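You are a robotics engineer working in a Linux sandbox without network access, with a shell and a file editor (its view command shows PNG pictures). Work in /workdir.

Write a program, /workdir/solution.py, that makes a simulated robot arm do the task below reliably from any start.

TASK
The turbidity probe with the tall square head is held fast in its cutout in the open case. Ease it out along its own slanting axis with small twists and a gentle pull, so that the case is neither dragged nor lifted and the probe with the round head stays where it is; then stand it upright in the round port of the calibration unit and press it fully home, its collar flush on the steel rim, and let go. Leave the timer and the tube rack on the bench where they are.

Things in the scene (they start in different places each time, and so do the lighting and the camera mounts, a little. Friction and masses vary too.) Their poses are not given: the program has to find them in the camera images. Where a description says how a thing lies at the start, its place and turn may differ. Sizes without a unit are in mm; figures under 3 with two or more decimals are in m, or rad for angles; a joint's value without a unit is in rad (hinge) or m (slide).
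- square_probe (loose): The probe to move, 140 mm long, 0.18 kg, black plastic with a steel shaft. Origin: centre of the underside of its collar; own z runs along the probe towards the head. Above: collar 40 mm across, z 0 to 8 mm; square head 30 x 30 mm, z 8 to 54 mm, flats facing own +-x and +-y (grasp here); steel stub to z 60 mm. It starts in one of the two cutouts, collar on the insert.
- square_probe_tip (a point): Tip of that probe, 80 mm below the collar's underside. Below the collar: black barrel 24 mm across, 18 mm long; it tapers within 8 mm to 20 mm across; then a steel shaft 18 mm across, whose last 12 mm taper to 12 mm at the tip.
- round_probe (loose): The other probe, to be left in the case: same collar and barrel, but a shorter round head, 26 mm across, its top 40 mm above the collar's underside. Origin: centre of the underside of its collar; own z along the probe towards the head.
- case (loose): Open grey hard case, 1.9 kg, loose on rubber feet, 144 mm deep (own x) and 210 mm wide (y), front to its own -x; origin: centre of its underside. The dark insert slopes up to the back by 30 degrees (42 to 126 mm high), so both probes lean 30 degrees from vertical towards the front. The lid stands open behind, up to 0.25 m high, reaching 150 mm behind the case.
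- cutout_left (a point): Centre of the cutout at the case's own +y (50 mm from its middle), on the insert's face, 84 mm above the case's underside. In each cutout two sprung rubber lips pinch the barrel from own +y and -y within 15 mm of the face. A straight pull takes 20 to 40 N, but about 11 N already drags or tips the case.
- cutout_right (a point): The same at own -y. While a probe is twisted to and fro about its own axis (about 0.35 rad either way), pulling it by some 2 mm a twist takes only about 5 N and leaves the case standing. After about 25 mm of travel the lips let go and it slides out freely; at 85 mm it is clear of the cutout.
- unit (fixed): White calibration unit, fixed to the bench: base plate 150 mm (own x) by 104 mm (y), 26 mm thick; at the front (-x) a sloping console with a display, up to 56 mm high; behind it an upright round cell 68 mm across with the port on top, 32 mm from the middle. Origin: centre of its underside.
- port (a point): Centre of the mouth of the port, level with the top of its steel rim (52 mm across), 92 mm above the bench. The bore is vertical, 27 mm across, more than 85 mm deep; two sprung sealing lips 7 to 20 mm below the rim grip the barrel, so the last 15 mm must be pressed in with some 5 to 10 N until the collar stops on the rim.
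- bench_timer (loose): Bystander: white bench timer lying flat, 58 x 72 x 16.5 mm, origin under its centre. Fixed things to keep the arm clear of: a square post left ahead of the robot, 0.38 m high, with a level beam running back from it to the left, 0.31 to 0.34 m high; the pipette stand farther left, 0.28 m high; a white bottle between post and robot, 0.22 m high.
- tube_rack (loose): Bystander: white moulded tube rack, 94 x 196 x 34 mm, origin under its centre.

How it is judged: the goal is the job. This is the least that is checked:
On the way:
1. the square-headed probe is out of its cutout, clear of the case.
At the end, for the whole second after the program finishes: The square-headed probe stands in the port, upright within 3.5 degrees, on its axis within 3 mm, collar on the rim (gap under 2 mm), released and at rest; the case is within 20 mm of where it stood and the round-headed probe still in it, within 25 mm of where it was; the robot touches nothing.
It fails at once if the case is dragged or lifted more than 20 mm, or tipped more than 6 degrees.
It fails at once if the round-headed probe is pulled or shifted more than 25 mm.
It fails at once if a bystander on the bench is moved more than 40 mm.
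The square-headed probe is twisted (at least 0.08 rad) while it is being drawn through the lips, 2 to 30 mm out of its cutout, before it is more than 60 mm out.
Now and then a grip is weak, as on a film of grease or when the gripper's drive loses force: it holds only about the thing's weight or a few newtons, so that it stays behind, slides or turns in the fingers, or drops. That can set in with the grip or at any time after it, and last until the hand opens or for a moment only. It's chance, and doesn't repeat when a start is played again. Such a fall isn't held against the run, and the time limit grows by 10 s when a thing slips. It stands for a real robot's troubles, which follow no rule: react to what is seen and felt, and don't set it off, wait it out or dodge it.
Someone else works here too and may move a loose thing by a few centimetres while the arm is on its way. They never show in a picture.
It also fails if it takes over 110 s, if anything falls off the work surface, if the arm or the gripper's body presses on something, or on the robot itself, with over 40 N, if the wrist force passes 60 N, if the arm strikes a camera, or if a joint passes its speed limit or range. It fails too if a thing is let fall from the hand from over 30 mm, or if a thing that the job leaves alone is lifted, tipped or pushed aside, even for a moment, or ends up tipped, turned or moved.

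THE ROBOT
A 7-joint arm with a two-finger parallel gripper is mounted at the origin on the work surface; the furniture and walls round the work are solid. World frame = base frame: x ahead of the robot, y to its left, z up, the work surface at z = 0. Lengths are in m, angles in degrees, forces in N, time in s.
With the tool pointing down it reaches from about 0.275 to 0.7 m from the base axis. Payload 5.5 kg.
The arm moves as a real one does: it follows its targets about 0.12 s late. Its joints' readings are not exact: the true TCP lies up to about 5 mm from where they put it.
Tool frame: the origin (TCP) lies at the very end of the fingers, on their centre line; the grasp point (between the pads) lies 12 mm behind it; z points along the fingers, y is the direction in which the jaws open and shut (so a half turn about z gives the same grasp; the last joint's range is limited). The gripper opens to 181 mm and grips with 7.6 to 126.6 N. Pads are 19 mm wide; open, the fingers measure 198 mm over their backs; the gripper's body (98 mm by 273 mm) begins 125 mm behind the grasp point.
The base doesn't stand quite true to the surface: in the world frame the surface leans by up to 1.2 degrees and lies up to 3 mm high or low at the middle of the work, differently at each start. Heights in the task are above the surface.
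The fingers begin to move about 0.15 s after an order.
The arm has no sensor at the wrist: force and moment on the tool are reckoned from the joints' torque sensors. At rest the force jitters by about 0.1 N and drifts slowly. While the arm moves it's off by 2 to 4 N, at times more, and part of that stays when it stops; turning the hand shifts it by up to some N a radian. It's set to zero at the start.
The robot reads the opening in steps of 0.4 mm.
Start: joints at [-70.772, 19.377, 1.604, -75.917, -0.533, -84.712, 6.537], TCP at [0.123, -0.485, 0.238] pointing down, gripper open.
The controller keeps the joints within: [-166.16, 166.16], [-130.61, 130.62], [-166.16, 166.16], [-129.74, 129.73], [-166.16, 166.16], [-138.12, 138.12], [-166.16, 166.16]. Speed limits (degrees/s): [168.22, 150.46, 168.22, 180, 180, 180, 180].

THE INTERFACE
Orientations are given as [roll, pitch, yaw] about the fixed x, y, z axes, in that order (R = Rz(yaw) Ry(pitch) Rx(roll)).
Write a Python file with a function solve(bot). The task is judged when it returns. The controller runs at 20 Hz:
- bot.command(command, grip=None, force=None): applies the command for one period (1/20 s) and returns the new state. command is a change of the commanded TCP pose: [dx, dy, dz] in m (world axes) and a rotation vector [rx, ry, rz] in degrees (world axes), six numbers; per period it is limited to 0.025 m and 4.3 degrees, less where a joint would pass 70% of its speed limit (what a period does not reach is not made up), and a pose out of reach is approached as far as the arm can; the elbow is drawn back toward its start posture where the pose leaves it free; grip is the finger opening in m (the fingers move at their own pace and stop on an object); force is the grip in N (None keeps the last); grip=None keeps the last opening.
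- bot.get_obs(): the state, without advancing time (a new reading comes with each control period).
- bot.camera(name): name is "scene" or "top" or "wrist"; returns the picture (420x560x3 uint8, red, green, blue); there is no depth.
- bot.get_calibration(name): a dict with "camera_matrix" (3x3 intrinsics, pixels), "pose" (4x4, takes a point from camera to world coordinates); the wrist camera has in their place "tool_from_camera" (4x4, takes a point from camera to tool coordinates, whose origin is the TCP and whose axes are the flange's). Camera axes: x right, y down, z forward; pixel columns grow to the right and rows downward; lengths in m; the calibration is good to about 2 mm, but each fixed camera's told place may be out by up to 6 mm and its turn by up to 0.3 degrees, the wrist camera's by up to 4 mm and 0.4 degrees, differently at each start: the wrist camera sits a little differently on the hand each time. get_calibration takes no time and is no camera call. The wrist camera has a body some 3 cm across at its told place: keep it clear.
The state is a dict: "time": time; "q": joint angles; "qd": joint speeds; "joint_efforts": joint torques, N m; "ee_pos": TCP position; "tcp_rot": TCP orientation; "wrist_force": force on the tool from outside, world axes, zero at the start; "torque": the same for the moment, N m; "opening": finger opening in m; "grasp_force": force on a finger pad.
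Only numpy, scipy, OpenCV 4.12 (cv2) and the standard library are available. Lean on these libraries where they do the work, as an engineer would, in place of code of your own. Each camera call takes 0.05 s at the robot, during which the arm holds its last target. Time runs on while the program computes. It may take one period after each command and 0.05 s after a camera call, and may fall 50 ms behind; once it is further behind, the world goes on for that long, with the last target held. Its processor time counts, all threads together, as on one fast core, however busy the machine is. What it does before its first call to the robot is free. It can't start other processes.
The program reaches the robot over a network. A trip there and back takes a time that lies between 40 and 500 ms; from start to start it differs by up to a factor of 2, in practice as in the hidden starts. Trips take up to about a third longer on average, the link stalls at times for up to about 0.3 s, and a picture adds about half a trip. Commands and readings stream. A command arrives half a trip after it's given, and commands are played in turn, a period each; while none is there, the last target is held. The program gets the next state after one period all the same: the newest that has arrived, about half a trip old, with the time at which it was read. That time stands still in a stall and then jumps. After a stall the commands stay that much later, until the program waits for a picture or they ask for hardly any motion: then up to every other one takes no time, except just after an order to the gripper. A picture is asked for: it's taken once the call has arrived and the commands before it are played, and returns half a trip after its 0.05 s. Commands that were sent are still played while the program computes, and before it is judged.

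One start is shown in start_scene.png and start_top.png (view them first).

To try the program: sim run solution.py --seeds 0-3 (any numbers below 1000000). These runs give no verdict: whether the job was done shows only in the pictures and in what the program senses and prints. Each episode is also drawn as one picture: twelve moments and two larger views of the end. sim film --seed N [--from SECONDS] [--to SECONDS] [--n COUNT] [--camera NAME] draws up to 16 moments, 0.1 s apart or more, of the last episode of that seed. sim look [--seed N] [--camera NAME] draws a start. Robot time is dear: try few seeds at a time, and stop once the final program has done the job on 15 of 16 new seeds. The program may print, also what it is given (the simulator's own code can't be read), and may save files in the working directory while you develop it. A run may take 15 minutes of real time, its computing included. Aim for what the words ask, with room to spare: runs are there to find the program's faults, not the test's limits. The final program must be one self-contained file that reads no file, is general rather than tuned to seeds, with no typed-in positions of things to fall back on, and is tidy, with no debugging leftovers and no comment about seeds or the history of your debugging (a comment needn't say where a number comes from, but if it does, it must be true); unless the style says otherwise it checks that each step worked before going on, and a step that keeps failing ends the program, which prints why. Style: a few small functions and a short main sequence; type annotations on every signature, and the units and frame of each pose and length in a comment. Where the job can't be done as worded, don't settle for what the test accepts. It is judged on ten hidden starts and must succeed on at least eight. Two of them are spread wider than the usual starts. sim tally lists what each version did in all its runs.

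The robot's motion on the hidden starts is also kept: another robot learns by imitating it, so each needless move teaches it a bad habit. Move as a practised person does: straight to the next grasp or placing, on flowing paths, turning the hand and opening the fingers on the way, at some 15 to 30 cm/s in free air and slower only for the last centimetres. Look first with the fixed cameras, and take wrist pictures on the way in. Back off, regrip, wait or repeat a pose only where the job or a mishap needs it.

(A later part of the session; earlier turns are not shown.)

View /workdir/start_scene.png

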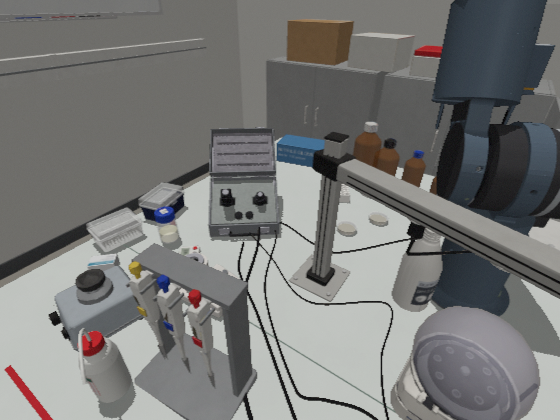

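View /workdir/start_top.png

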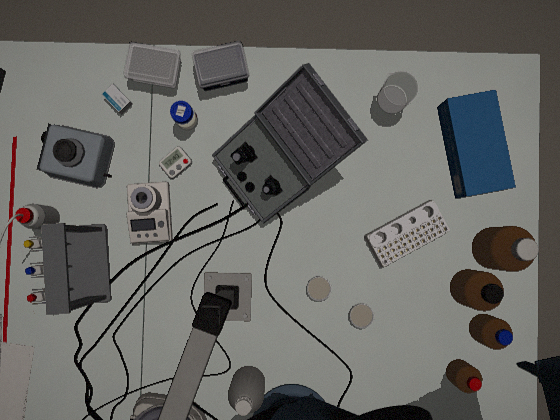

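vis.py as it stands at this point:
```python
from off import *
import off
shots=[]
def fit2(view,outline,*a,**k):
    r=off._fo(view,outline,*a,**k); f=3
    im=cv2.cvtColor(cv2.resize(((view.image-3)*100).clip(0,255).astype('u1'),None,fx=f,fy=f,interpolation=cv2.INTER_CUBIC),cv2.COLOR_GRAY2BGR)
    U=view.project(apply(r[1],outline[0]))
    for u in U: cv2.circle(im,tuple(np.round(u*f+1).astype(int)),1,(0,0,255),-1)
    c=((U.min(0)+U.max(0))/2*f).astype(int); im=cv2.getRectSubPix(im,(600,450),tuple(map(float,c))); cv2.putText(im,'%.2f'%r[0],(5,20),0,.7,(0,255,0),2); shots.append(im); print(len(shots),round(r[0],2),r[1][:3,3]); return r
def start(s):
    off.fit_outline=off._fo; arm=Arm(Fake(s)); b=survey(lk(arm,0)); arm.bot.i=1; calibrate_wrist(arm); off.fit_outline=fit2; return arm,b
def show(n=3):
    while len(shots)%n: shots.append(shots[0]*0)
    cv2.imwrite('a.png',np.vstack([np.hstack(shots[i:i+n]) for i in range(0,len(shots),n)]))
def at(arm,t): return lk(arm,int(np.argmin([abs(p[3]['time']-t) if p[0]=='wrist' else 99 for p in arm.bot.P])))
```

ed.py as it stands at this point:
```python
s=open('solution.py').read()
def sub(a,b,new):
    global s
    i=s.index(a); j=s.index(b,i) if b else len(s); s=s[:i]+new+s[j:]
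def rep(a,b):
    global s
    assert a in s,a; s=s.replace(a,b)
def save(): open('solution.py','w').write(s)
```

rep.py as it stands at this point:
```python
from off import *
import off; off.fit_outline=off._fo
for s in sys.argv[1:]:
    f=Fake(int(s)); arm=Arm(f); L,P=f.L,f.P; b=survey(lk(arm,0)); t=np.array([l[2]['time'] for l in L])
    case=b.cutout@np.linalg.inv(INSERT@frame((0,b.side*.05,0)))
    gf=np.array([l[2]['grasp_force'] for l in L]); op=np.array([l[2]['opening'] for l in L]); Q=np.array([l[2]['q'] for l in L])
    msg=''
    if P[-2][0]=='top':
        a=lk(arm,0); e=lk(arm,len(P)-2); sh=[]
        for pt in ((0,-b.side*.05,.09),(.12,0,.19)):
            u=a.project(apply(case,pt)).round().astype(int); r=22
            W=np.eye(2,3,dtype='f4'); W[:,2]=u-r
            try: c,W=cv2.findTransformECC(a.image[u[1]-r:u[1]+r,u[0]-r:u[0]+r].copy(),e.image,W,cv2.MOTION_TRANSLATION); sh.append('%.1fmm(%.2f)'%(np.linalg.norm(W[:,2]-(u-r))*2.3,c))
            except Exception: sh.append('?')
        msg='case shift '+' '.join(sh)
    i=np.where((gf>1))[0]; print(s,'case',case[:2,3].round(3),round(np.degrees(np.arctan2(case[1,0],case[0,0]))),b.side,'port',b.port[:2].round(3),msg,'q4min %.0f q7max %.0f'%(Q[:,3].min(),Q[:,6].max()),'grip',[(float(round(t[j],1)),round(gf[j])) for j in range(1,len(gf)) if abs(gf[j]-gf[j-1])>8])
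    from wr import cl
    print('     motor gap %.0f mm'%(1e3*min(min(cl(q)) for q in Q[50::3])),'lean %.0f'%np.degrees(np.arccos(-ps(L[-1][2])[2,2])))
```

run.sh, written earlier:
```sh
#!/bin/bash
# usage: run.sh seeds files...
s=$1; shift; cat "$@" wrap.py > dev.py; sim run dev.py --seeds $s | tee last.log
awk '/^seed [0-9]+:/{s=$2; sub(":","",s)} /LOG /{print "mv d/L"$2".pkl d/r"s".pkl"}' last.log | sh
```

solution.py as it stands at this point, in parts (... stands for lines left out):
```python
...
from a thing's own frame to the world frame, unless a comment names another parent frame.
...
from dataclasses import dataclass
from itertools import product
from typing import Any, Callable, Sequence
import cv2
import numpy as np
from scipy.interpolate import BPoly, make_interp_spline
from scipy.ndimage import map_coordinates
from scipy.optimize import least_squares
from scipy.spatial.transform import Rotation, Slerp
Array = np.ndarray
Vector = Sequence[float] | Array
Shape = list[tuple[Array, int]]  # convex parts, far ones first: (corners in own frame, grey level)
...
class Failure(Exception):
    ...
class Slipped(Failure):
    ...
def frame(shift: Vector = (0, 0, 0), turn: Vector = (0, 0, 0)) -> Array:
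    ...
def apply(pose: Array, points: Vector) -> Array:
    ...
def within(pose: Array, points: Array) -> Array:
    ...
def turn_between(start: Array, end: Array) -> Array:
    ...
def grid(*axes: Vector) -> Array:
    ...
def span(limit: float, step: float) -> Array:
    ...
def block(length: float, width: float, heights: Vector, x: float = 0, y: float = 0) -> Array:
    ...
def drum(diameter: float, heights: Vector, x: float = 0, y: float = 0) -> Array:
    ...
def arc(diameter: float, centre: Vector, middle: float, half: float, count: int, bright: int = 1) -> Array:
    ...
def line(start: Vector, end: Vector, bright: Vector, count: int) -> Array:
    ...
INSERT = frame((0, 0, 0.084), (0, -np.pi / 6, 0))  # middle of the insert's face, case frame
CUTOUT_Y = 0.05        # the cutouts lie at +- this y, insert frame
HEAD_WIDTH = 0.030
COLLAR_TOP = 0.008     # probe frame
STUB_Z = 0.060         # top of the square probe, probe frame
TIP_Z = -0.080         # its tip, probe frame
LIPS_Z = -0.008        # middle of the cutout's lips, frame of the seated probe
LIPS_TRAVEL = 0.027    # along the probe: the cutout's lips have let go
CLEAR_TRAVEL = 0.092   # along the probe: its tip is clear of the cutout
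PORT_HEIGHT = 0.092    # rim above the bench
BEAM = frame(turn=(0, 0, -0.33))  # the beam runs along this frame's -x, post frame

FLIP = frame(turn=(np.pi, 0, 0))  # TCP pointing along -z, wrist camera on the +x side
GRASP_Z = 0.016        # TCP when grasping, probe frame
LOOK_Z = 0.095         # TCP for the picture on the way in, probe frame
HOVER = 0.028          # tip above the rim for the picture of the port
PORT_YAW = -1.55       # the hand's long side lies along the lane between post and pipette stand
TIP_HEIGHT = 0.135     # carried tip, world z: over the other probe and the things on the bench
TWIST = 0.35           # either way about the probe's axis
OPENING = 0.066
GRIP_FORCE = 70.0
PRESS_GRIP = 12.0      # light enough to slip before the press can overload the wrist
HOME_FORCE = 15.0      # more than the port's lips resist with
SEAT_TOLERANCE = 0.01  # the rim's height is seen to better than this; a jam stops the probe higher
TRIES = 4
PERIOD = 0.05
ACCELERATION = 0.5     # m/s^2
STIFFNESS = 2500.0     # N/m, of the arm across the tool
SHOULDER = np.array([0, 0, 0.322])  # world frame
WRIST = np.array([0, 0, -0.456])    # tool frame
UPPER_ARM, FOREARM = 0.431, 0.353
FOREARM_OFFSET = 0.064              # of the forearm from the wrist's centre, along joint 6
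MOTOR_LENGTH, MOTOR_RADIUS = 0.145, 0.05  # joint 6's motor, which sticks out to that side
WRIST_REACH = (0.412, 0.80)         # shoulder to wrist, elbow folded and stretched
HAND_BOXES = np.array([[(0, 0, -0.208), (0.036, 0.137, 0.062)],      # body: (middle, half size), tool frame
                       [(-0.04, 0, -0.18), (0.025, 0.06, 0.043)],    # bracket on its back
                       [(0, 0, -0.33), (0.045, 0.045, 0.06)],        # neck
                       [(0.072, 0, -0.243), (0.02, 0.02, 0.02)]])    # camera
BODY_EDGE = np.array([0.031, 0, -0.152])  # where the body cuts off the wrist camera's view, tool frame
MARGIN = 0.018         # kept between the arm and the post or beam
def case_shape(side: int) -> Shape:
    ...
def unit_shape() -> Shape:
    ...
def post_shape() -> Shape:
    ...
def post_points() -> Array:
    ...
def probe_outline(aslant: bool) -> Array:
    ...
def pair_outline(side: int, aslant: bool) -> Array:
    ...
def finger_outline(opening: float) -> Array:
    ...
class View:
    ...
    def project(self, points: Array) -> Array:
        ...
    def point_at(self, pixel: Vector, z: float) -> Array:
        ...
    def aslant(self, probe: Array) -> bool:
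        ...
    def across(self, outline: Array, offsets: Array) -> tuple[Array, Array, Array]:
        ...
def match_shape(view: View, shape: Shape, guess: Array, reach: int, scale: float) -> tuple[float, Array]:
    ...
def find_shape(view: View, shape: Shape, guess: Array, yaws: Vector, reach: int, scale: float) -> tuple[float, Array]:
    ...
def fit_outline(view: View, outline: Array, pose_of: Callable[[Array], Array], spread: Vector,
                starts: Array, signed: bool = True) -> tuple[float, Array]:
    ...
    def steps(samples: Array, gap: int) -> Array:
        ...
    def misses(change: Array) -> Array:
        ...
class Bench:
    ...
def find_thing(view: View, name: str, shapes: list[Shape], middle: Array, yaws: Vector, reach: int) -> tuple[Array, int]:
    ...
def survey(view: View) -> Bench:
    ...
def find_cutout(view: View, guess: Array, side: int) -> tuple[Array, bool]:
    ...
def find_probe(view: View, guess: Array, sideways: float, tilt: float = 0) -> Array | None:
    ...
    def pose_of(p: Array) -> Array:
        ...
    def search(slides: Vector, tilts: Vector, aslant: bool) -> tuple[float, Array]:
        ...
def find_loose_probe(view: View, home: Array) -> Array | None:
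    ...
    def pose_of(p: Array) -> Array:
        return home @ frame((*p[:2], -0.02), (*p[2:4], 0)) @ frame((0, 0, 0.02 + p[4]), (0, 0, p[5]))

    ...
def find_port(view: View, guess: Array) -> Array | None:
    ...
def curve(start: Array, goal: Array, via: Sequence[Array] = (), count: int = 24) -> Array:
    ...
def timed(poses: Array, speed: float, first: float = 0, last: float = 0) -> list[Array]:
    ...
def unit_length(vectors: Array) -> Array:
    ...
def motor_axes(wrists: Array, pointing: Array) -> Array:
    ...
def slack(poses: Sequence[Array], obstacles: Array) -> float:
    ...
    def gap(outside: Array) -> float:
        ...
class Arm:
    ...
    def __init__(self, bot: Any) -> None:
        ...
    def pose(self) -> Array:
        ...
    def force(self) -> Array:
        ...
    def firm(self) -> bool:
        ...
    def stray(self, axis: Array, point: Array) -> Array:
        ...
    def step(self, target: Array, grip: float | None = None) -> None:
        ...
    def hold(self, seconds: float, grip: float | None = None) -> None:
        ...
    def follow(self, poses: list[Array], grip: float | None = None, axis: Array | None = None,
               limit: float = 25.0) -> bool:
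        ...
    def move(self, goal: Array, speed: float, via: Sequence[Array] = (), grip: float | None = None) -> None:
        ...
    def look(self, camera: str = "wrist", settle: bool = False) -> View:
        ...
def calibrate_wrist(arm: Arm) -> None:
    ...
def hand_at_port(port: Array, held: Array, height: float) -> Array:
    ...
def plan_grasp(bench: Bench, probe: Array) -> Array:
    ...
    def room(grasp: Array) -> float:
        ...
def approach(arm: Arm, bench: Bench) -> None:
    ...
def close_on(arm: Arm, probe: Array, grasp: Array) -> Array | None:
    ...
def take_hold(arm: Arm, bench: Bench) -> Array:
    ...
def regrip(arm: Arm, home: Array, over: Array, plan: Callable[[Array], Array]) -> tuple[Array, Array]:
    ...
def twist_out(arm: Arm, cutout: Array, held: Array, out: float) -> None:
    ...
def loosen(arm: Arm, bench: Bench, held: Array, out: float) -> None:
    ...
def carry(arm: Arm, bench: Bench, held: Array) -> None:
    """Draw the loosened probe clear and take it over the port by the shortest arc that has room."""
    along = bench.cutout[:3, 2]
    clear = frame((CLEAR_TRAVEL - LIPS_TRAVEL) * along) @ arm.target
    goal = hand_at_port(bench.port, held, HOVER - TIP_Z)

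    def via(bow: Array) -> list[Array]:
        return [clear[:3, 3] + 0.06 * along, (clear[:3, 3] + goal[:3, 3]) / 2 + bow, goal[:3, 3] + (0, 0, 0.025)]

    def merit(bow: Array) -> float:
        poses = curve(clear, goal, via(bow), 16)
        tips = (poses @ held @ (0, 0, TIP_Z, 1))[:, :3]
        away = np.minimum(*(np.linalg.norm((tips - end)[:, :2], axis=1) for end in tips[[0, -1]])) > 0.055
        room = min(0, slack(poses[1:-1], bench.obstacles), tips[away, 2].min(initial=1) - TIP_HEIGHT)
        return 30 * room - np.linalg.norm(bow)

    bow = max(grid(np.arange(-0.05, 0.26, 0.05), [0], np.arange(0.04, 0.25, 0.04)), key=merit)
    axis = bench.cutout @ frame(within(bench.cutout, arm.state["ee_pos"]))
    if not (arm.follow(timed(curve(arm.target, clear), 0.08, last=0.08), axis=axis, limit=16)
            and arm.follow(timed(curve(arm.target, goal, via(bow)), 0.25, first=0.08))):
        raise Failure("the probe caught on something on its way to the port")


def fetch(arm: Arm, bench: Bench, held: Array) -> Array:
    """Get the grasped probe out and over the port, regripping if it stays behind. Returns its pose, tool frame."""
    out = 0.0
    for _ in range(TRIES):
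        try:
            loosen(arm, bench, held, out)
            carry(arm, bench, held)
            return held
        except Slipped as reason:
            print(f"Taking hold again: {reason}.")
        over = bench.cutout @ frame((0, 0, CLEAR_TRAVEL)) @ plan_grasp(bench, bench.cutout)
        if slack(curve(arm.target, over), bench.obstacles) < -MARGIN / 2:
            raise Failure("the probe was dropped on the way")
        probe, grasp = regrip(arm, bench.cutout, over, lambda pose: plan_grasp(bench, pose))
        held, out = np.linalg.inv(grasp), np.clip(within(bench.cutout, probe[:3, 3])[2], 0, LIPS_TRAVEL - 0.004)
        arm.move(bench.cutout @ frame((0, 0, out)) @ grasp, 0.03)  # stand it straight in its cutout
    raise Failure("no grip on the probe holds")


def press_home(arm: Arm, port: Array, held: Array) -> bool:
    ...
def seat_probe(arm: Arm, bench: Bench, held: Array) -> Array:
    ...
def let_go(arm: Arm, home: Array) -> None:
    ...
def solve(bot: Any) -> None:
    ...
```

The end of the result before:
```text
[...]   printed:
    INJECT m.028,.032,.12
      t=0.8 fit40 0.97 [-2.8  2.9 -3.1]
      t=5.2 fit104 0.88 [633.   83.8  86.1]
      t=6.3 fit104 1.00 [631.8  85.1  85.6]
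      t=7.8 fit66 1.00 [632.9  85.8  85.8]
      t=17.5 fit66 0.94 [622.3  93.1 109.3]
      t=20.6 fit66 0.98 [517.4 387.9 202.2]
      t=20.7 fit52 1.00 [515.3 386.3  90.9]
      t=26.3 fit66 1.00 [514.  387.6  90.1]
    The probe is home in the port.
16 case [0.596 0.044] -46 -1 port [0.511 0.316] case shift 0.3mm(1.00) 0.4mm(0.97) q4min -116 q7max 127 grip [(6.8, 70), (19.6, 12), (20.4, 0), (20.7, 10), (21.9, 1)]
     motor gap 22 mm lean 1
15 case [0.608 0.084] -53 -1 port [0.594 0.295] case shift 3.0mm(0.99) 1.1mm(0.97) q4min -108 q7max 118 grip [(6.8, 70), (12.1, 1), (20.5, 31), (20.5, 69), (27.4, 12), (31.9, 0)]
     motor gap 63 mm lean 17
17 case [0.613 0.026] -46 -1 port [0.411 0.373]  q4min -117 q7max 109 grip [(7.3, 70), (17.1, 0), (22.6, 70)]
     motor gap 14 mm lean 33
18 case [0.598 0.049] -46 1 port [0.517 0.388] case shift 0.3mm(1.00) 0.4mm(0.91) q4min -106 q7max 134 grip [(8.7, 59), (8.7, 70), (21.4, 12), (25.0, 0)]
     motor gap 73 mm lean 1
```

```bash
cd /workdir; python3 - <<'E'
from vis import *
arm,b=start(17); C,_=find_cutout(lk(arm,2),b.cutout,b.side); L=arm.bot.L; i=arm.bot.P[-1][4]; v=lk(arm,len(arm.bot.P)-1)
p=find_loose_probe(at(arm,20.1-.8),C); p=find_probe(lk(arm,len(arm.bot.P)-1),p,.009); print(within(C,p[:3,3]),np.degrees(turn_between(C,p))@C[:3,:3]); del shots[0]; show()
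for c,g,o in L[i::2]+L[-3:]: print(o['time'],(c[:3]@C[:3,:3]*1e3).round(1),g,(within(C,o['ee_pos'])*1e3).round(1),(o['wrist_force']@C[:3,:3]).round(),o['opening'],round(o['grasp_force']))
E
```

View /workdir/a.png

```text
1 1.0 [ 0.5866 -0.0085  0.0825]
2 0.89 [0.561  0.0102 0.1012]
3 0.92 [0.56   0.0109 0.1   ]
[-0.0197 -0.0046  0.0313] [  3.3464 -25.5663  -0.0418]
21.7833 [-0.4 -0.  -0.1] 0.038 [-29.8  -5.5  45.3] [ 2. -1. -1.] 0.06603 0
21.8667 [-0.4 -0.  -0.1] 0.038 [-29.7  -5.7  45.3] [ 1. -1. -2.] 0.06603 0
21.975 [0. 0. 0.] None [-29.1  -6.1  45.2] [ 2. -1. -2.] 0.06603 0
22.0667 [0. 0. 0.] None [-28.8  -6.   45.2] [ 1. -0. -2.] 0.06603 0
22.1833 [0. 0. 0.] None [-27.5  -5.2  45.5] [ 1. -1. -1.] 0.05396 0
22.275 [0. 0. 0.] 0.0 [-27.9  -5.8  45.5] [ 0. -1. -1.] 0.040825 0
22.3667 [0. 0. 0.] 0.0 [-28.8  -5.6  45.3] [ 0. -1. -1.] 0.03834 0
22.475 [0. 0. 0.] 0.0 [-29.5  -5.4  45.2] [ 0. -1. -0.] 0.037985 0
22.5667 [0. 0. 0.] 0.0 [-29.6  -5.4  45.1] [ 0. -1. -0.] 0.037275 0
22.6583 [ 0.6  0.1 -0.1] None [-30.   -5.6  45. ] [ 2.  1. -0.] 0.02982 70
22.7917 [ 1.4  0.3 -0.2] None [-30.4  -5.8  44.9] [4. 3. 2.] 0.02982 70
22.8667 [ 1.4  0.3 -0.2] None [-30.6  -5.9  44.9] [5. 4. 2.] 0.02982 70
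22.9833 [ 1.4  0.3 -0.2] None [-31.1  -6.5  44.5] [ 7. 12. 15.] 0.02982 70
22.8667 [ 1.4  0.3 -0.2] None [-30.6  -5.9  44.9] [5. 4. 2.] 0.02982 70
22.9167 [ 1.4  0.3 -0.2] None [-30.7  -6.   44.8] [6. 5. 4.] 0.02982 70
22.9833 [ 1.4  0.3 -0.2] None [-31.1  -6.5  44.5] [ 7. 12. 15.] 0.02982 70
```

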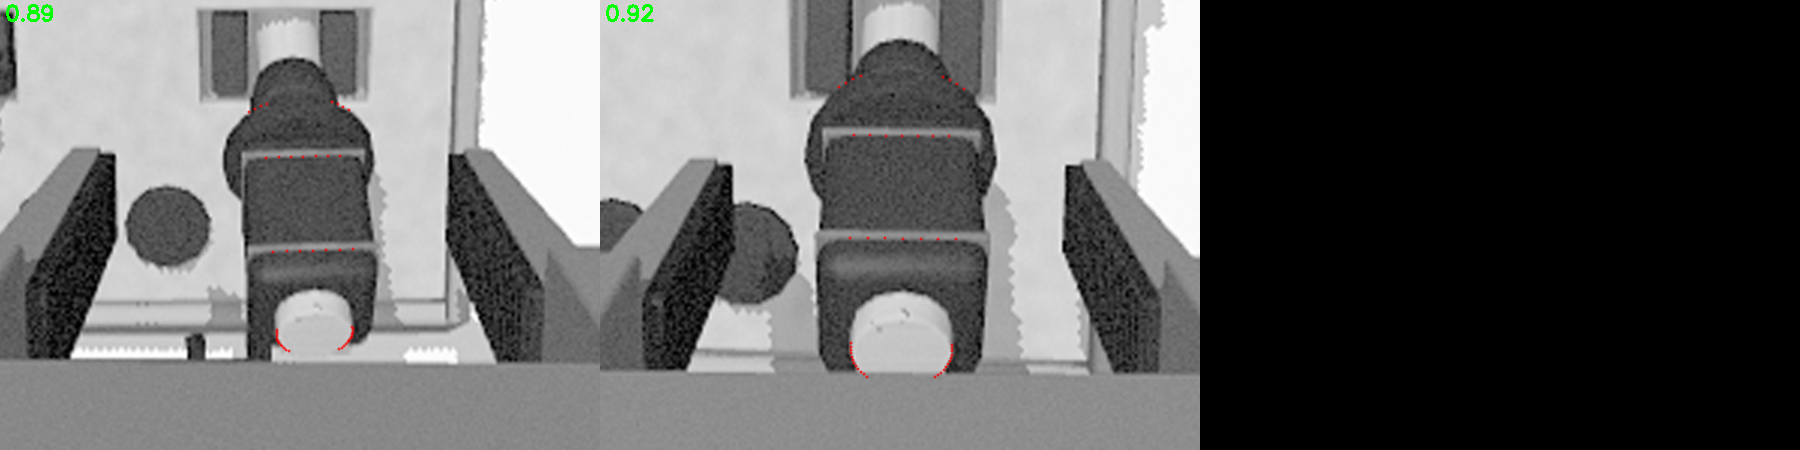

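```bash
cd /workdir; python3 - <<'E'
from ed import *
sub("        held, out = np.linalg.inv(grasp), np.clip",'    raise Failure("no grip on','''        held, out = np.linalg.inv(grasp), straighten(arm, bench.cutout, probe, grasp)
''')
rep("def fetch(",'''def straighten(arm: Arm, cutout: Array, probe: Array, grasp: Array) -> float:
    """Swing the grasped probe back onto its cutout's axis, easing it off the edge. Returns how far out it is."""
    ease = 0.014 * np.arccos(min(1, probe[:3, 2] @ cutout[:3, 2]))
    out = max(0, np.linalg.norm(within(cutout, probe[:3, 3]) - (0, 0, SAG_Z)) + SAG_Z + ease)
    goal = cutout @ frame((0, 0, out)) @ grasp
    arm.move(goal, 0.03, [arm.target[:3, 3] + ease * probe[:3, 2], goal[:3, 3]])
    return out


def fetch(''')
rep("frame((*p[:2], -0.02), (*p[2:4], 0)) @ frame((0, 0, 0.02 + p[4])","frame((*p[:2], SAG_Z), (*p[2:4], 0)) @ frame((0, 0, p[4] - SAG_Z)")
rep("LIPS_TRAVEL = 0.027","SAG_Z = -0.02          # a probe left part of the way out sags about this point, same frame\nLIPS_TRAVEL = 0.027")
rep("    clear = frame((CLEAR_TRAVEL - LIPS_TRAVEL) * along) @ arm.target\n","    out = within(bench.cutout, (arm.target @ held)[:3, 3])[2]\n    clear = frame((CLEAR_TRAVEL - out) * along) @ arm.target\n")
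save()
E
echo "b30 w10" > mode.txt; for s in 17 19; do ./run.sh $s solution.py inj.py | grep -v -e drawn -e LOG -e 'run$'; done;  python3 rep.py 17 19; sed -n '/^# -* the things/,$p' solution.py; awk 'length>120' solution.py
```

```text
seed 17: ran (25.22 s, 1.38 s of it while the program computed)
  peaks (forces smoothed over 0.04 s; joint_speed as a share of its limit): {'wrist_N': 24.82, 'joint_speed': 0.42}
  printed:
    INJECT b30
      t=0.9 fit40 1.00 [ 1.8  2.  -3.2]
      t=4.6 fit104 1.00 [586.6  -8.6  82.5]
      t=6.3 fit66 1.00 [585.2  -7.2  82.6]
      t=16.1 fit66 1.00 [573.9  -0.  107.3]
    Taking hold again: the probe slid out of the fingers.
      t=20.1 fit46 0.87 [561.6  11.  102.1]
      t=21.7 fit46 0.86 [560.8  11.2  99.6]
    Stopped: the hand ran into something.
seed 19: ran (19.87 s, 1.27 s of it while the program computed)
  peaks (forces smoothed over 0.04 s; joint_speed as a share of its limit): {'wrist_N': 24.72, 'joint_speed': 0.4}
  printed:
    INJECT w10
      t=0.9 fit40 1.00 [-1.   0.2 -0.4]
      t=4.8 fit84 0.99 [552.2  65.4  84.2]
      t=6.4 fit46 1.00 [550.1  66.4  83.6]
    Taking hold again: the grip has lost its force.
      t=15.0 fit46 0.96 [542.5  75.1  95.6]
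      t=16.6 fit46 0.96 [541.9  74.7  93.6]
    Stopped: the hand ran into something.
17 case [0.613 0.026] -46 -1 port [0.411 0.373] case shift 2.3mm(1.00) 2.7mm(0.96) q4min -117 q7max 109 grip [(7.3, 70), (17.1, 0), (22.7, 70)]
     motor gap 13 mm lean 33
19 case [0.592 0.099] -53 -1 port [0.567 0.359] case shift 2.1mm(0.80) 2.8mm(0.98) q4min -103 q7max 106 grip [(7.4, 70), (11.1, 2), (12.6, 0), (17.4, 69)]
     motor gap 93 mm lean 25
# ---------------------------------------------------------------- the things and the robot

INSERT = frame((0, 0, 0.084), (0, -np.pi / 6, 0))  # middle of the insert's face, case frame
CUTOUT_Y = 0.05        # the cutouts lie at +- this y, insert frame
HEAD_WIDTH = 0.030
COLLAR_TOP = 0.008     # probe frame
STUB_Z = 0.060         # top of the square probe, probe frame
TIP_Z = -0.080         # its tip, probe frame
LIPS_Z = -0.008        # middle of the cutout's lips, frame of the seated probe
SAG_Z = -0.02          # a probe left part of the way out sags about this point, same frame
LIPS_TRAVEL = 0.027    # along the probe: the cutout's lips have let go
CLEAR_TRAVEL = 0.092   # along the probe: its tip is clear of the cutout
PORT_HEIGHT = 0.092    # rim above the bench
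BEAM = frame(turn=(0, 0, -0.33))  # the beam runs along this frame's -x, post frame

FLIP = frame(turn=(np.pi, 0, 0))  # TCP pointing along -z, wrist camera on the +x side
GRASP_Z = 0.016        # TCP when grasping, probe frame
LOOK_Z = 0.095         # TCP for the picture on the way in, probe frame
HOVER = 0.028          # tip above the rim for the picture of the port
PORT_YAW = -1.55       # the hand's long side lies along the lane between post and pipette stand
TIP_HEIGHT = 0.135     # carried tip, world z: over the other probe and the things on the bench
TWIST = 0.35           # either way about the probe's axis
OPENING = 0.066
GRIP_FORCE = 70.0
PRESS_GRIP = 12.0      # light enough to slip before the press can overload the wrist
HOME_FORCE = 15.0      # more than the port's lips resist with
SEAT_TOLERANCE = 0.01  # the rim's height is seen to better than this; a jam stops the probe higher
TRIES = 4

PERIOD = 0.05
ACCELERATION = 0.5     # m/s^2
STIFFNESS = 2500.0     # N/m, of the arm across the tool
SHOULDER = np.array([0, 0, 0.322])  # world frame
WRIST = np.array([0, 0, -0.456])    # tool frame
UPPER_ARM, FOREARM = 0.431, 0.353
FOREARM_OFFSET = 0.064              # of the forearm from the wrist's centre, along joint 6
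MOTOR_LENGTH, MOTOR_RADIUS = 0.145, 0.05  # joint 6's motor, which sticks out to that side
WRIST_REACH = (0.412, 0.80)         # shoulder to wrist, elbow folded and stretched
HAND_BOXES = np.array([[(0, 0, -0.208), (0.036, 0.137, 0.062)],      # body: (middle, half size), tool frame
                       [(-0.04, 0, -0.18), (0.025, 0.06, 0.043)],    # bracket on its back
                       [(0, 0, -0.33), (0.045, 0.045, 0.06)],        # neck
                       [(0.072, 0, -0.243), (0.02, 0.02, 0.02)]])    # camera
BODY_EDGE = np.array([0.031, 0, -0.152])  # where the body cuts off the wrist camera's view, tool frame
MARGIN = 0.018         # kept between the arm and the post or beam


def case_shape(side: int) -> Shape:
    """The insert with both probes, case frame; the square one is at own +y if `side` is 1."""
    parts = [(block(0.13, 0.18, [0]), 110)] + [(drum(0.023, [0], -0.05, y), 20) for y in (0.016, -0.016)]
    for y in (CUTOUT_Y, -CUTOUT_Y):
        parts += [(drum(0.04, [0, COLLAR_TOP], 0, y), 20), (block(0.024, 0.05, [0], 0, y), 20)]
    y = side * CUTOUT_Y
    parts += [(drum(0.026, [COLLAR_TOP, 0.034], 0, -y), 20), (drum(0.014, [0.04], 0, -y), 130),
              (block(HEAD_WIDTH, HEAD_WIDTH, [COLLAR_TOP, 0.052], 0, y), 20), (drum(0.018, [STUB_Z], 0, y), 130)]
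    return [(apply(INSERT, corners), grey) for corners, grey in parts]


def unit_shape() -> Shape:
    """The calibration unit's console and cell top; the frame's origin is on the bench under the port."""
    console = [(block(0.059, 0.094, [0.05], -0.068), 165), (block(0.029, 0.06, [0.05], -0.06, 0.0085), 45),
               (drum(0.016, [0.05], -0.061, -0.036), 80), *((drum(0.01, [0.05], -0.0865, y), 85) for y in span(0.02, 0.02))]
    return [*console, (drum(0.066, [0.088]), 165), (drum(0.052, [PORT_HEIGHT]), 145), (drum(0.027, [PORT_HEIGHT]), 45)]


def post_shape() -> Shape:
    """The post with its foot, beam and black clamp; the frame's origin is on the bench under the post."""
    return [(block(0.2, 0.16, [0], -0.04), 160), (block(0.115, 0.115, [0.008]), 120), (block(0.056, 0.056, [0.02]), 20),
            (apply(BEAM, block(0.08, 0.05, [0.34], -0.07)), 130), (apply(BEAM, block(0.07, 0.054, [0.3, 0.35], -0.005)), 20)]


def post_points() -> Array:
    """Points over the upper post, its clamp and the beam, post frame."""
    across = span(0.028, 0.028)
    return apply(BEAM, np.vstack([grid(span(0.02, 0.02), span(0.02, 0.02), (0.2, 0.24, 0.28, 0.382)),
                                  grid(np.arange(0.03, -0.25, -0.02), across, (0.305, 0.345))]))


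def probe_outline(aslant: bool) -> Array:
    """The square probe's stub, collar and head as seen from own +x, probe frame.

    Seen well aslant, the stub overlaps the head's far edge and the barrel shows beyond the collar.
    """
    bands = [line((0.015, -0.009, z), (0.015, 0.009, z), (1, 0, 0), 7) for z in (0.0183, 0.0487)]
    if aslant:
        return np.hstack([*bands, *(arc(0.0172, (0, 0, STUB_Z), middle, 0.5, 12, bright=-1) for middle in (1.9, -1.9)),
                          *(arc(0.04, (0, 0, 0.0024), middle, 0.13, 4) for middle in (0.55, -0.55))])
    return np.hstack([*bands, arc(0.0172, (0, 0, STUB_Z), np.pi, 1.9, 28, bright=-1),
                      arc(0.04, (0, 0, 0.0024), 0, 0.55, 14),
                      line((-0.015, -0.009, 0.05), (-0.015, 0.009, 0.05), (-1, 0, 0), 10)])


def pair_outline(side: int, aslant: bool) -> Array:
    """Both probes in their cutouts, frame of the square probe."""
    y = -2 * side * CUTOUT_Y
    return np.hstack([probe_outline(aslant), arc(0.04, (0, y, 0.0024), 0, 0.55, 14),
                      arc(0.0136, (0, y, 0.0394), np.arctan2(y, -0.07), 1.9, 24, bright=-1)])


def finger_outline(opening: float) -> Array:
    """The fingertips, tool frame."""
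    edges = []
    for side in (1, -1):
        y = side * opening / 2
        edges += [line((0.006, y, 0), (-0.006, y, 0), (0, -side, 0), 8),
                  line((-0.009, y, -0.003), (-0.009, y, -0.025), (-1, 0, 0), 8),
                  line((0.0099, y + side * 0.0035, 0), (0.0099, y + side * 0.006, 0), (1, 0, 0), 4)]
    return np.hstack(edges)


# ---------------------------------------------------------------- vision

@dataclass
class View:
    """A picture with the camera that took it."""
    image: Array   # log of the grey level, so that an edge is as strong in shadow as in light
    matrix: Array  # intrinsics, pixels
    pose: Array    # of the camera
    last_row: float = np.inf  # the hand's body hides the rows below

    def project(self, points: Array) -> Array:
        """Pixels of points (..., 3) given in the camera's parent frame."""
        rays = within(self.pose, points) @ self.matrix.T
        return rays[..., :2] / rays[..., 2:]

    def point_at(self, pixel: Vector, z: float) -> Array:
        """The point at height z that is seen at a pixel."""
        ray = self.pose[:3, :3] @ np.linalg.solve(self.matrix, [*pixel, 1.0])
        return self.pose[:3, 3] + ray * (z - self.pose[2, 3]) / ray[2]

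    def aslant(self, probe: Array) -> bool:
        """Whether the camera looks at a probe's stub from well off its axis."""
        x, _, z = within(probe, self.pose[:3, 3])
        return np.arctan2(x, z - STUB_Z) > 0.47

    def across(self, outline: Array, offsets: Array) -> tuple[Array, Array, Array]:
        """Pixels of an outline, its unit normals there, and the image at pixel offsets along them."""
        pixels, beside = self.project(outline)
        normals = (beside - pixels) / np.linalg.norm(beside - pixels, axis=1, keepdims=True)
        spots = pixels[:, None] + offsets[:, None] * normals[:, None]
        return pixels, normals, map_coordinates(self.image, [spots[..., 1], spots[..., 0]], order=1, mode="nearest")


def match_shape(view: View, shape: Shape, guess: Array, reach: int, scale: float) -> tuple[float, Array]:
    """Slide a drawing of the shape over the scaled picture, up to `reach` pixels: correlation, pose."""
    parts = [view.project(apply(guess, corners)) * scale for corners, _ in shape]
    low = np.floor(np.vstack(parts).min(axis=0))
    size = (np.vstack(parts).max(axis=0) - low + 2).astype(int)
    fine = np.zeros(size[::-1] * 4, np.uint8)
    for pixels, (_, grey) in zip(parts, shape):
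        cv2.fillConvexPoly(fine, cv2.convexHull(np.round((pixels - low) * 4 + 1.5).astype(np.int32)), grey)
    drawing, cover = (cv2.resize(layer.astype(np.float32), size, interpolation=cv2.INTER_AREA)
                      for layer in (fine, fine > 0))
    window = cv2.warpAffine(view.image, np.c_[np.eye(2), low - reach] / scale, size + 2 * reach,
                            flags=cv2.INTER_LINEAR | cv2.WARP_INVERSE_MAP, borderMode=cv2.BORDER_REFLECT)
    scores = cv2.matchTemplate(window, np.log(drawing + 20), cv2.TM_CCOEFF_NORMED, mask=np.float32(cover > 0.99))
    _, score, _, spot = cv2.minMaxLoc(np.nan_to_num(scores, posinf=0, neginf=0))
    middle = apply(guess, shape[-1][0].mean(axis=0))
    found = view.point_at(view.project(middle) + (np.array(spot) - reach) / scale, middle[2])
    return score, frame(found - middle) @ guess


def find_shape(view: View, shape: Shape, guess: Array, yaws: Vector, reach: int, scale: float) -> tuple[float, Array]:
    """Best match over turns of the guess about its own z: correlation, pose."""
    return max((match_shape(view, shape, guess @ frame(turn=(0, 0, yaw)), reach, scale) for yaw in yaws),
               key=lambda match: match[0])


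def fit_outline(view: View, outline: Array, pose_of: Callable[[Array], Array], spread: Vector,
                starts: Array, signed: bool = True) -> tuple[float, Array]:
    """Fit a pose's parameters (zero, give or take `spread`) to the picture's edges.

    Refines the best row of `starts`. Returns the share of the outline that lies on an edge, and the pose.
    """
    def steps(samples: Array, gap: int) -> Array:
        change = samples[:, gap:] - samples[:, :-gap]
        return change if signed else np.abs(change)

    def misses(change: Array) -> Array:
        trial = values + change
        gaps = ((view.project(apply(pose_of(trial), outline[0])) - edges) * normals).sum(axis=1)
        return np.r_[gaps * seen, 0.5 * trial / spread]

    trials = np.hstack([apply(pose_of(start), outline) for start in starts])
    pixels, _, samples = view.across(trials, np.array([-1.5, 1.5]))
    contrast = steps(samples, 1)[:, 0] * (pixels[:, 1] < view.last_row)
    values = starts[np.tanh(contrast / 0.3).reshape(len(starts), -1).sum(axis=1).argmax()]
    for reach in (3.0, 3.0, 2.0, 1.5):
        offsets = span(reach + 1, 0.25)
        pixels, normals, samples = view.across(apply(pose_of(values), outline), offsets)
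        rise = steps(np.exp(samples), 8)
        weights = np.clip(rise - 0.7 * rise.max(axis=1, keepdims=True), 1e-9, None)
        edges = pixels + normals * (weights @ offsets[4:-4] / weights.sum(axis=1))[:, None]
        in_sight = pixels[:, 1] < view.last_row
        seen = in_sight & (steps(samples, 8).max(axis=1) > 0.04)
        fit = least_squares(misses, np.zeros(len(spread)), loss="soft_l1", f_scale=0.4, x_scale=spread, max_nfev=10)
        values = values + fit.x
    hits = seen & (np.abs(fit.fun[:len(seen)]) < 0.8)
    return hits.sum() / max(in_sight.sum(), 0.7 * len(hits)), pose_of(values)


@dataclass
class Bench:
    """What is known of the bench, world frame."""
    cutout: Array     # pose of the square probe when seated in the case
    side: int         # 1 if that cutout is at the case's own +y, else -1
    port: Array       # centre of the port's mouth
    obstacles: Array  # points on the post and its beam


def find_thing(view: View, name: str, shapes: list[Shape], middle: Array, yaws: Vector, reach: int) -> tuple[Array, int]:
    """Pose of a thing on the bench within `reach` pixels of the point `middle`, and which of the shapes it has."""
    rough = sorted((find_shape(view, shapes[0], frame(middle), [yaw], reach // 2, 0.5) for yaw in yaws),
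                   key=lambda match: -match[0])
    score, pose, index = max(((*find_shape(view, shape, guess, span(0.12, 0.04), 6, 1.0), index)
                              for _, guess in rough[:2] for index, shape in enumerate(shapes)),
                             key=lambda match: match[0])
    if score < 0.68:
        raise Failure(f"the {name} is not in the top picture")
    return pose, index


def survey(view: View) -> Bench:
    """Find the case, the unit and, between the unit and the robot, the post in the top picture."""
    middle = view.point_at(view.matrix[:2, 2], 0)
    case, index = find_thing(view, "case", [case_shape(1), case_shape(-1)], middle, span(1.6, 0.2), 180)
    unit, _ = find_thing(view, "calibration unit", [unit_shape()], middle, span(1.2, 0.15), 180)
    post, _ = find_thing(view, "post", [post_shape()], unit[:3, 3] / 2, [0], 80)
    side = (1, -1)[index]
    return Bench(case @ INSERT @ frame((0, side * CUTOUT_Y, 0)), side,
                 apply(unit, (0, 0, PORT_HEIGHT)), apply(post, post_points()))


def find_cutout(view: View, guess: Array, side: int) -> tuple[Array, bool]:
    """Pose of the seated square probe in a wrist picture, even if the case was moved, and whether it is exact."""
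    seat = INSERT @ frame((0, side * CUTOUT_Y, 0))
    _, case = find_shape(view, case_shape(side), guess @ np.linalg.inv(seat), span(0.3, 0.075), 48, 0.5)
    share, cutout = fit_outline(
        view, pair_outline(side, view.aslant(guess)),
        lambda p: case @ seat @ frame(p[:3], p[3] * INSERT[2, :3] + (*p[4:], 0)),
< truncated lines 267-431 >
...grip: float | None = None) -> None:
        """Move through free air to a TCP pose."""
        if not self.follow(timed(curve(self.target, goal, via), speed), grip):
            raise Failure("the hand ran into something")

    def look(self, camera: str = "wrist", settle: bool = False) -> View:
        """Take a picture. With `settle`, a first call lets the queued commands play and the arm come to rest."""
        if settle:
            self.bot.camera(camera)
        grey = cv2.cvtColor(self.bot.camera(camera), cv2.COLOR_RGB2GRAY)
        self.state = self.bot.get_obs()
        if settle and np.linalg.norm(self.state["ee_pos"] - self.target[:3, 3]) > 0.006:
            self.target = self.pose  # the controller does not make up what it could not reach
        told = self.bot.get_calibration(camera)
        image, matrix = np.log(grey.astype(np.float32) + 20), np.array(told["camera_matrix"])
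        if camera != "wrist":
            return View(image, matrix, np.array(told["pose"]))
        return View(image, matrix, self.pose @ self.mount, View(image, matrix, self.mount).project(BODY_EDGE)[1] - 4)


# ---------------------------------------------------------------- the steps of the job

def calibrate_wrist(arm: Arm) -> None:
    """Correct the wrist camera's told place and roll by where it sees the fingertips."""
    view = arm.look()
    view.pose = told = arm.mount
    share, error = fit_outline(view, finger_outline(arm.state["opening"]),
                               lambda p: frame(p[:3]) @ told @ frame(turn=(0, 0, p[3])) @ np.linalg.inv(told),
                               (0.004, 0.004, 0.004, 0.007),
                               grid(span(0.007, 0.001), span(0.007, 0.001), span(0.003, 0.003), [0]))
    if share < 0.7:
        raise Failure("the fingertips are not in the wrist picture")
    arm.mount = np.linalg.inv(error) @ told


def hand_at_port(port: Array, held: Array, height: float) -> Array:
    """TCP pose that stands the held probe (pose in the tool frame) upright, its collar `height` over the port."""
    return frame(port + (0, 0, height), (0, 0, PORT_YAW)) @ np.linalg.inv(held)


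def plan_grasp(bench: Bench, probe: Array) -> Array:
    """TCP pose in the probe's frame: along the probe, or leaning just enough for the arm's reach and the post."""
    stages = [probe] + [bench.cutout @ frame((0, 0, out), (0, 0, twist)) for out, twist in
                        ((LIPS_TRAVEL, TWIST), (LIPS_TRAVEL, -TWIST), (CLEAR_TRAVEL + 0.01, 0))]

    def room(grasp: Array) -> float:
        over_port = hand_at_port(bench.port, np.linalg.inv(grasp), HOVER - TIP_Z)
        return min(0, slack([*(stages @ grasp), over_port], bench.obstacles))

    return max((frame((0, 0, GRASP_Z + 0.012), (0, lean, 0)) @ frame((0, 0, -0.012)) @ FLIP
                for lean in np.arange(0, 0.4, 0.035)), key=room)


def approach(arm: Arm, bench: Bench) -> None:
    """Bring the open hand over the square probe and find its cutout from there."""
    for _ in range(TRIES):
        goal = bench.cutout @ frame((0, 0, LOOK_Z - GRASP_Z)) @ plan_grasp(bench, bench.cutout)
        start, way = arm.target[:3, 3], goal[:3, 3] - arm.target[:3, 3]
        bow = np.linalg.norm(way) * np.array([0.07, -0.03, 0.1])  # up, and out from the base and the post
        arm.move(goal, 0.28, [start + 0.3 * way + bow, start + 0.8 * way + bow], OPENING)
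        arm.hold(0.15)
        cutout, exact = find_cutout(arm.look(), bench.cutout, bench.side)
        moved = np.linalg.norm(within(bench.cutout, cutout[:3, 3])[:2])
        bench.cutout = cutout
        if exact and moved < 0.02:
            return
    raise Failure("the probes cannot be made out in the wrist picture")


def close_on(arm: Arm, probe: Array, grasp: Array) -> Array | None:
    """Put the open fingers round the head, centre them by sight and close them. Returns the probe's pose."""
    goal = probe @ grasp
    above = max(0, within(probe, arm.target[:3, 3])[2] - GRASP_Z)
    arm.move(goal, 0.12, [goal[:3, 3] + 0.8 * above * probe[:3, 2]], OPENING)
    probe = find_probe(arm.look(settle=True), probe, sideways=0.009)
    if probe is None:
        return None
    arm.zero, arm.squeeze = arm.state["wrist_force"], GRIP_FORCE
    arm.move(probe @ grasp, 0.02, grip=HEAD_WIDTH + 0.008)
    arm.hold(0.3)
    arm.hold(0.45, 0.0)
    return probe


def take_hold(arm: Arm, bench: Bench) -> Array:
    """Go to the seated probe and grasp its head. Returns the probe's pose in the tool frame."""
    for _ in range(TRIES):
        approach(arm, bench)
        grasp = plan_grasp(bench, bench.cutout)
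        if (probe := close_on(arm, bench.cutout, grasp)) is not None:
            bench.cutout = probe
            return np.linalg.inv(grasp)
        arm.move(frame((LOOK_Z - GRASP_Z) * bench.cutout[:3, 2]) @ arm.target, 0.12)
    raise Failure("the head is not seen between the fingers")


def regrip(arm: Arm, home: Array, over: Array, plan: Callable[[Array], Array]) -> tuple[Array, Array]:
    """Open the hand, back off to the TCP pose `over`, and grasp the probe that stayed in the hole at `home`.

    `plan` gives the grasp (TCP pose, probe frame) for a probe pose. Returns the probe's pose and that grasp.
    """
    arm.holding = False
    arm.hold(0.3, OPENING)
    arm.move(over, 0.12)
    probe = find_loose_probe(arm.look(settle=True), home)
    if probe is None:
        raise Failure("the probe was dropped and does not stand where it can be regripped")
    grasp = plan(probe)
    if (probe := close_on(arm, probe, grasp)) is None:
        raise Failure("the head is not seen between the fingers")
    return probe, grasp


def twist_out(arm: Arm, cutout: Array, held: Array, out: float) -> None:
    """Twist the held probe, now `out` of its cutout, to and fro while drawing it gently through the lips."""
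    lips = cutout @ frame((0, within(cutout, arm.state["ee_pos"])[1], LIPS_Z))
    hand = np.linalg.inv(lips @ frame((0, 0, out))) @ arm.target
    # The lips allow a slightly leaning hand to turn about its own axis, which keeps the arm far steadier.
    leaning = abs(hand[0, 2]) > 0.12
    about = np.array([0, 0, 1.0]) if leaning else -hand[:3, 2]
    # Joint friction throws the TCP aside whenever the twist reverses. So each sense of turning has
    # its own offset (cutout axes), trimmed by what is measured while turning that way.
    first = sense = 1 if leaning else -1
    offsets = {first: np.zeros(3), -first: np.array([0, -0.0045, 0.0018 if leaning else 0.0004])}
    offset, angle, rate, weak = np.zeros(3), 0.0, 0.0, 0
    for _ in range(round(25 / PERIOD)):
        weak = 0 if arm.firm else weak + 1
        if abs(angle) < 0.036:
            if weak * PERIOD > 0.5:
                raise Slipped("the grip has lost its force")
            if out >= LIPS_TRAVEL and sense == first:
                return
        if sense * angle > TWIST - 0.035:
            sense = -sense
        rate += np.clip(0.07 * sense - rate, -0.05, 0.05)  # rad per period
        angle += rate
        if out < LIPS_TRAVEL and abs(angle) < TWIST - 0.08:  # the lips hold fast while the twist reverses
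            pull = -arm.force @ cutout[:3, 2]
            out += 0.00028 * np.clip((10 - pull) / 3, 0, 1)
        spin = arm.state["qd"][6]  # degrees/s; the last joint turns against the probe's z
        if abs(spin) > 45:
            measured, stray = -int(np.sign(spin)), arm.stray(lips, apply(held, (0, 0, LIPS_Z - out)))
            offsets[measured] -= 0.08 * stray
            offsets[-measured] -= 0.02 * stray
        offset += 0.6 * (offsets[sense] - offset)
        arm.step(lips @ frame(offset, angle * about) @ frame((0, 0, out)) @ hand)
    raise Failure("the probe does not come loose under a gentle pull")


def loosen(arm: Arm, bench: Bench, held: Array, out: float) -> None:
    """Ease the probe, now `out` of its cutout, through the lips, and see that it came along with the hand."""
    arm.holding = True
    twist_out(arm, bench.cutout, held, out)
    probe = find_probe(arm.look(), arm.pose @ held, 0.0015, tilt=0.06)
    if probe is None or within(arm.pose @ held, probe[:3, 3])[2] < -0.006 or not arm.firm:
        raise Slipped("the probe is not held fast")


def carry(arm: Arm, bench: Bench, held: Array) -> None:
    """Draw the loosened probe clear and take it over the port by the shortest arc that has room."""
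    along = bench.cutout[:3, 2]
    out = within(bench.cutout, (arm.target @ held)[:3, 3])[2]
    clear = frame((CLEAR_TRAVEL - out) * along) @ arm.target
    goal = hand_at_port(bench.port, held, HOVER - TIP_Z)

    def via(bow: Array) -> list[Array]:
        return [clear[:3, 3] + 0.06 * along, (clear[:3, 3] + goal[:3, 3]) / 2 + bow, goal[:3, 3] + (0, 0, 0.025)]

    def merit(bow: Array) -> float:
        poses = curve(clear, goal, via(bow), 16)
        tips = (poses @ held @ (0, 0, TIP_Z, 1))[:, :3]
        away = np.minimum(*(np.linalg.norm((tips - end)[:, :2], axis=1) for end in tips[[0, -1]])) > 0.055
        room = min(0, slack(poses[1:-1], bench.obstacles), tips[away, 2].min(initial=1) - TIP_HEIGHT)
        return 30 * room - np.linalg.norm(bow)

    bow = max(grid(np.arange(-0.05, 0.26, 0.05), [0], np.arange(0.04, 0.25, 0.04)), key=merit)
    axis = bench.cutout @ frame(within(bench.cutout, arm.state["ee_pos"]))
    if not (arm.follow(timed(curve(arm.target, clear), 0.08, last=0.08), axis=axis, limit=16)
            and arm.follow(timed(curve(arm.target, goal, via(bow)), 0.25, first=0.08))):
        raise Failure("the probe caught on something on its way to the port")


def straighten(arm: Arm, cutout: Array, probe: Array, grasp: Array) -> float:
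    """Swing the grasped probe back onto its cutout's axis, easing it off the edge. Returns how far out it is."""
    ease = 0.014 * np.arccos(min(1, probe[:3, 2] @ cutout[:3, 2]))
    out = max(0, np.linalg.norm(within(cutout, probe[:3, 3]) - (0, 0, SAG_Z)) + SAG_Z + ease)
    goal = cutout @ frame((0, 0, out)) @ grasp
    arm.move(goal, 0.03, [arm.target[:3, 3] + ease * probe[:3, 2], goal[:3, 3]])
    return out


def fetch(arm: Arm, bench: Bench, held: Array) -> Array:
    """Get the grasped probe out and over the port, regripping if it stays behind. Returns its pose, tool frame."""
    out = 0.0
    for _ in range(TRIES):
        try:
            loosen(arm, bench, held, out)
            carry(arm, bench, held)
            return held
        except Slipped as reason:
            print(f"Taking hold again: {reason}.")
        over = bench.cutout @ frame((0, 0, CLEAR_TRAVEL)) @ plan_grasp(bench, bench.cutout)
        if slack(curve(arm.target, over), bench.obstacles) < -MARGIN / 2:
            raise Failure("the probe was dropped on the way")
        probe, grasp = regrip(arm, bench.cutout, over, lambda pose: plan_grasp(bench, pose))
        held, out = np.linalg.inv(grasp), straighten(arm, bench.cutout, probe, grasp)
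    raise Failure("no grip on the probe holds")


def press_home(arm: Arm, port: Array, held: Array) -> bool:
    """Lower the held probe (pose in the tool frame) into the port until it stops. True if it is home."""
    seat, mouth = (hand_at_port(port, held, height) for height in (0, 0.004 - TIP_Z))
    if arm.target[2, 3] > mouth[2, 3] - 0.03:  # not yet in the bore
        if not arm.follow(timed(curve(arm.target, mouth, [mouth[:3, 3] + (0, 0, 0.018)]), 0.06, last=0.05)):
            return False
    arm.squeeze = PRESS_GRIP
    for height, speed in ((0.028, 0.06), (0.007, 0.02), (-0.04, 0.004)):  # shaft, barrel, collar onto the rim
        drop = arm.target[2, 3] - seat[2, 3] - height
        poses = timed(curve(arm.target, frame((0, 0, -drop)) @ arm.target), speed, speed, speed)
        if drop > 0 and not arm.follow(poses, axis=frame(seat[:3, 3]), limit=HOME_FORCE):
            break
    pressed, short = arm.force[2] > 0.7 * HOME_FORCE, arm.state["ee_pos"][2] - seat[2, 3]
    arm.step(frame((0, 0, arm.state["ee_pos"][2] - arm.target[2, 3])) @ arm.target)  # ease off
    if pressed and short > SEAT_TOLERANCE:  # jammed, unless the probe has slid forward in the fingers
        probe = find_probe(arm.look(), arm.pose @ held, 0.0015, tilt=0.06)
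        return probe is not None and probe[2, 3] - port[2] < SEAT_TOLERANCE
    return pressed


def seat_probe(arm: Arm, bench: Bench, held: Array) -> Array:
    """Line the held probe up with the port by sight and press it home. Returns its pose when home."""
    for _ in range(TRIES):
        view = arm.look(settle=True)
        probe, port = find_probe(view, arm.pose @ held, 0, tilt=0.54), find_port(view, bench.port)
        if probe is None or port is None:
            raise Failure(f"the {'held probe' if probe is None else 'port'} cannot be made out in the wrist picture")
        home, arm.zero = frame(port, (0, 0, PORT_YAW)), arm.state["wrist_force"]
        try:
            if press_home(arm, port, np.linalg.inv(arm.pose) @ probe):
                return home
        except Slipped as reason:
            print(f"Taking hold again: {reason}.")
            regrip(arm, home, hand_at_port(port, held, LOOK_Z), lambda _: np.linalg.inv(held))
            if press_home(arm, port, held):
                return home
        print("The probe did not go home: lifting it to line it up again.")
        arm.follow(timed(curve(arm.target, hand_at_port(port, held, HOVER - TIP_Z)), 0.08), limit=50)
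        arm.squeeze = GRIP_FORCE
    raise Failure("the probe does not go into the port")


def let_go(arm: Arm, home: Array) -> None:
    """Open the fingers, withdraw, and see that the probe stands at its pose `home`."""
    arm.holding = False
    arm.hold(0.3, OPENING)
    arm.follow(timed(curve(arm.target, frame((0, 0, 0.075)) @ arm.target), 0.15), limit=50)
    probe = find_probe(arm.look(settle=True), home, sideways=0.0045)
    if probe is None or probe[2, 3] - home[2, 3] > SEAT_TOLERANCE:
        raise Failure("the probe is not seen standing home in the port")


def solve(bot: Any) -> None:
    """Do the job, or print why it had to stop."""
    arm = Arm(bot)
    try:
        bench = survey(arm.look("top"))
        calibrate_wrist(arm)
        held = take_hold(arm, bench)
        held = fetch(arm, bench, held)
        let_go(arm, seat_probe(arm, bench, held))
        print("The probe is home in the port.")
    except Failure as reason:
        print(f"Stopped: {reason}.")
               (drum(0.016, [0.05], -0.061, -0.036), 80), *((drum(0.01, [0.05], -0.0865, y), 85) for y in span(0.02, 0.02))]
            (apply(BEAM, block(0.08, 0.05, [0.34], -0.07)), 130), (apply(BEAM, block(0.07, 0.054, [0.3, 0.35], -0.005)), 20)]
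def find_thing(view: View, name: str, shapes: list[Shape], middle: Array, yaws: Vector, reach: int) -> tuple[Array, int]:
        share, pose = max((search(np.arange(-0.036, 0.025, 0.006), span(tilt, 0.06), aslant) for aslant in (False, True)),
    """Pose of the square probe left part of the way out of a hole, where it sags, or None; `home` is its seated pose."""
```

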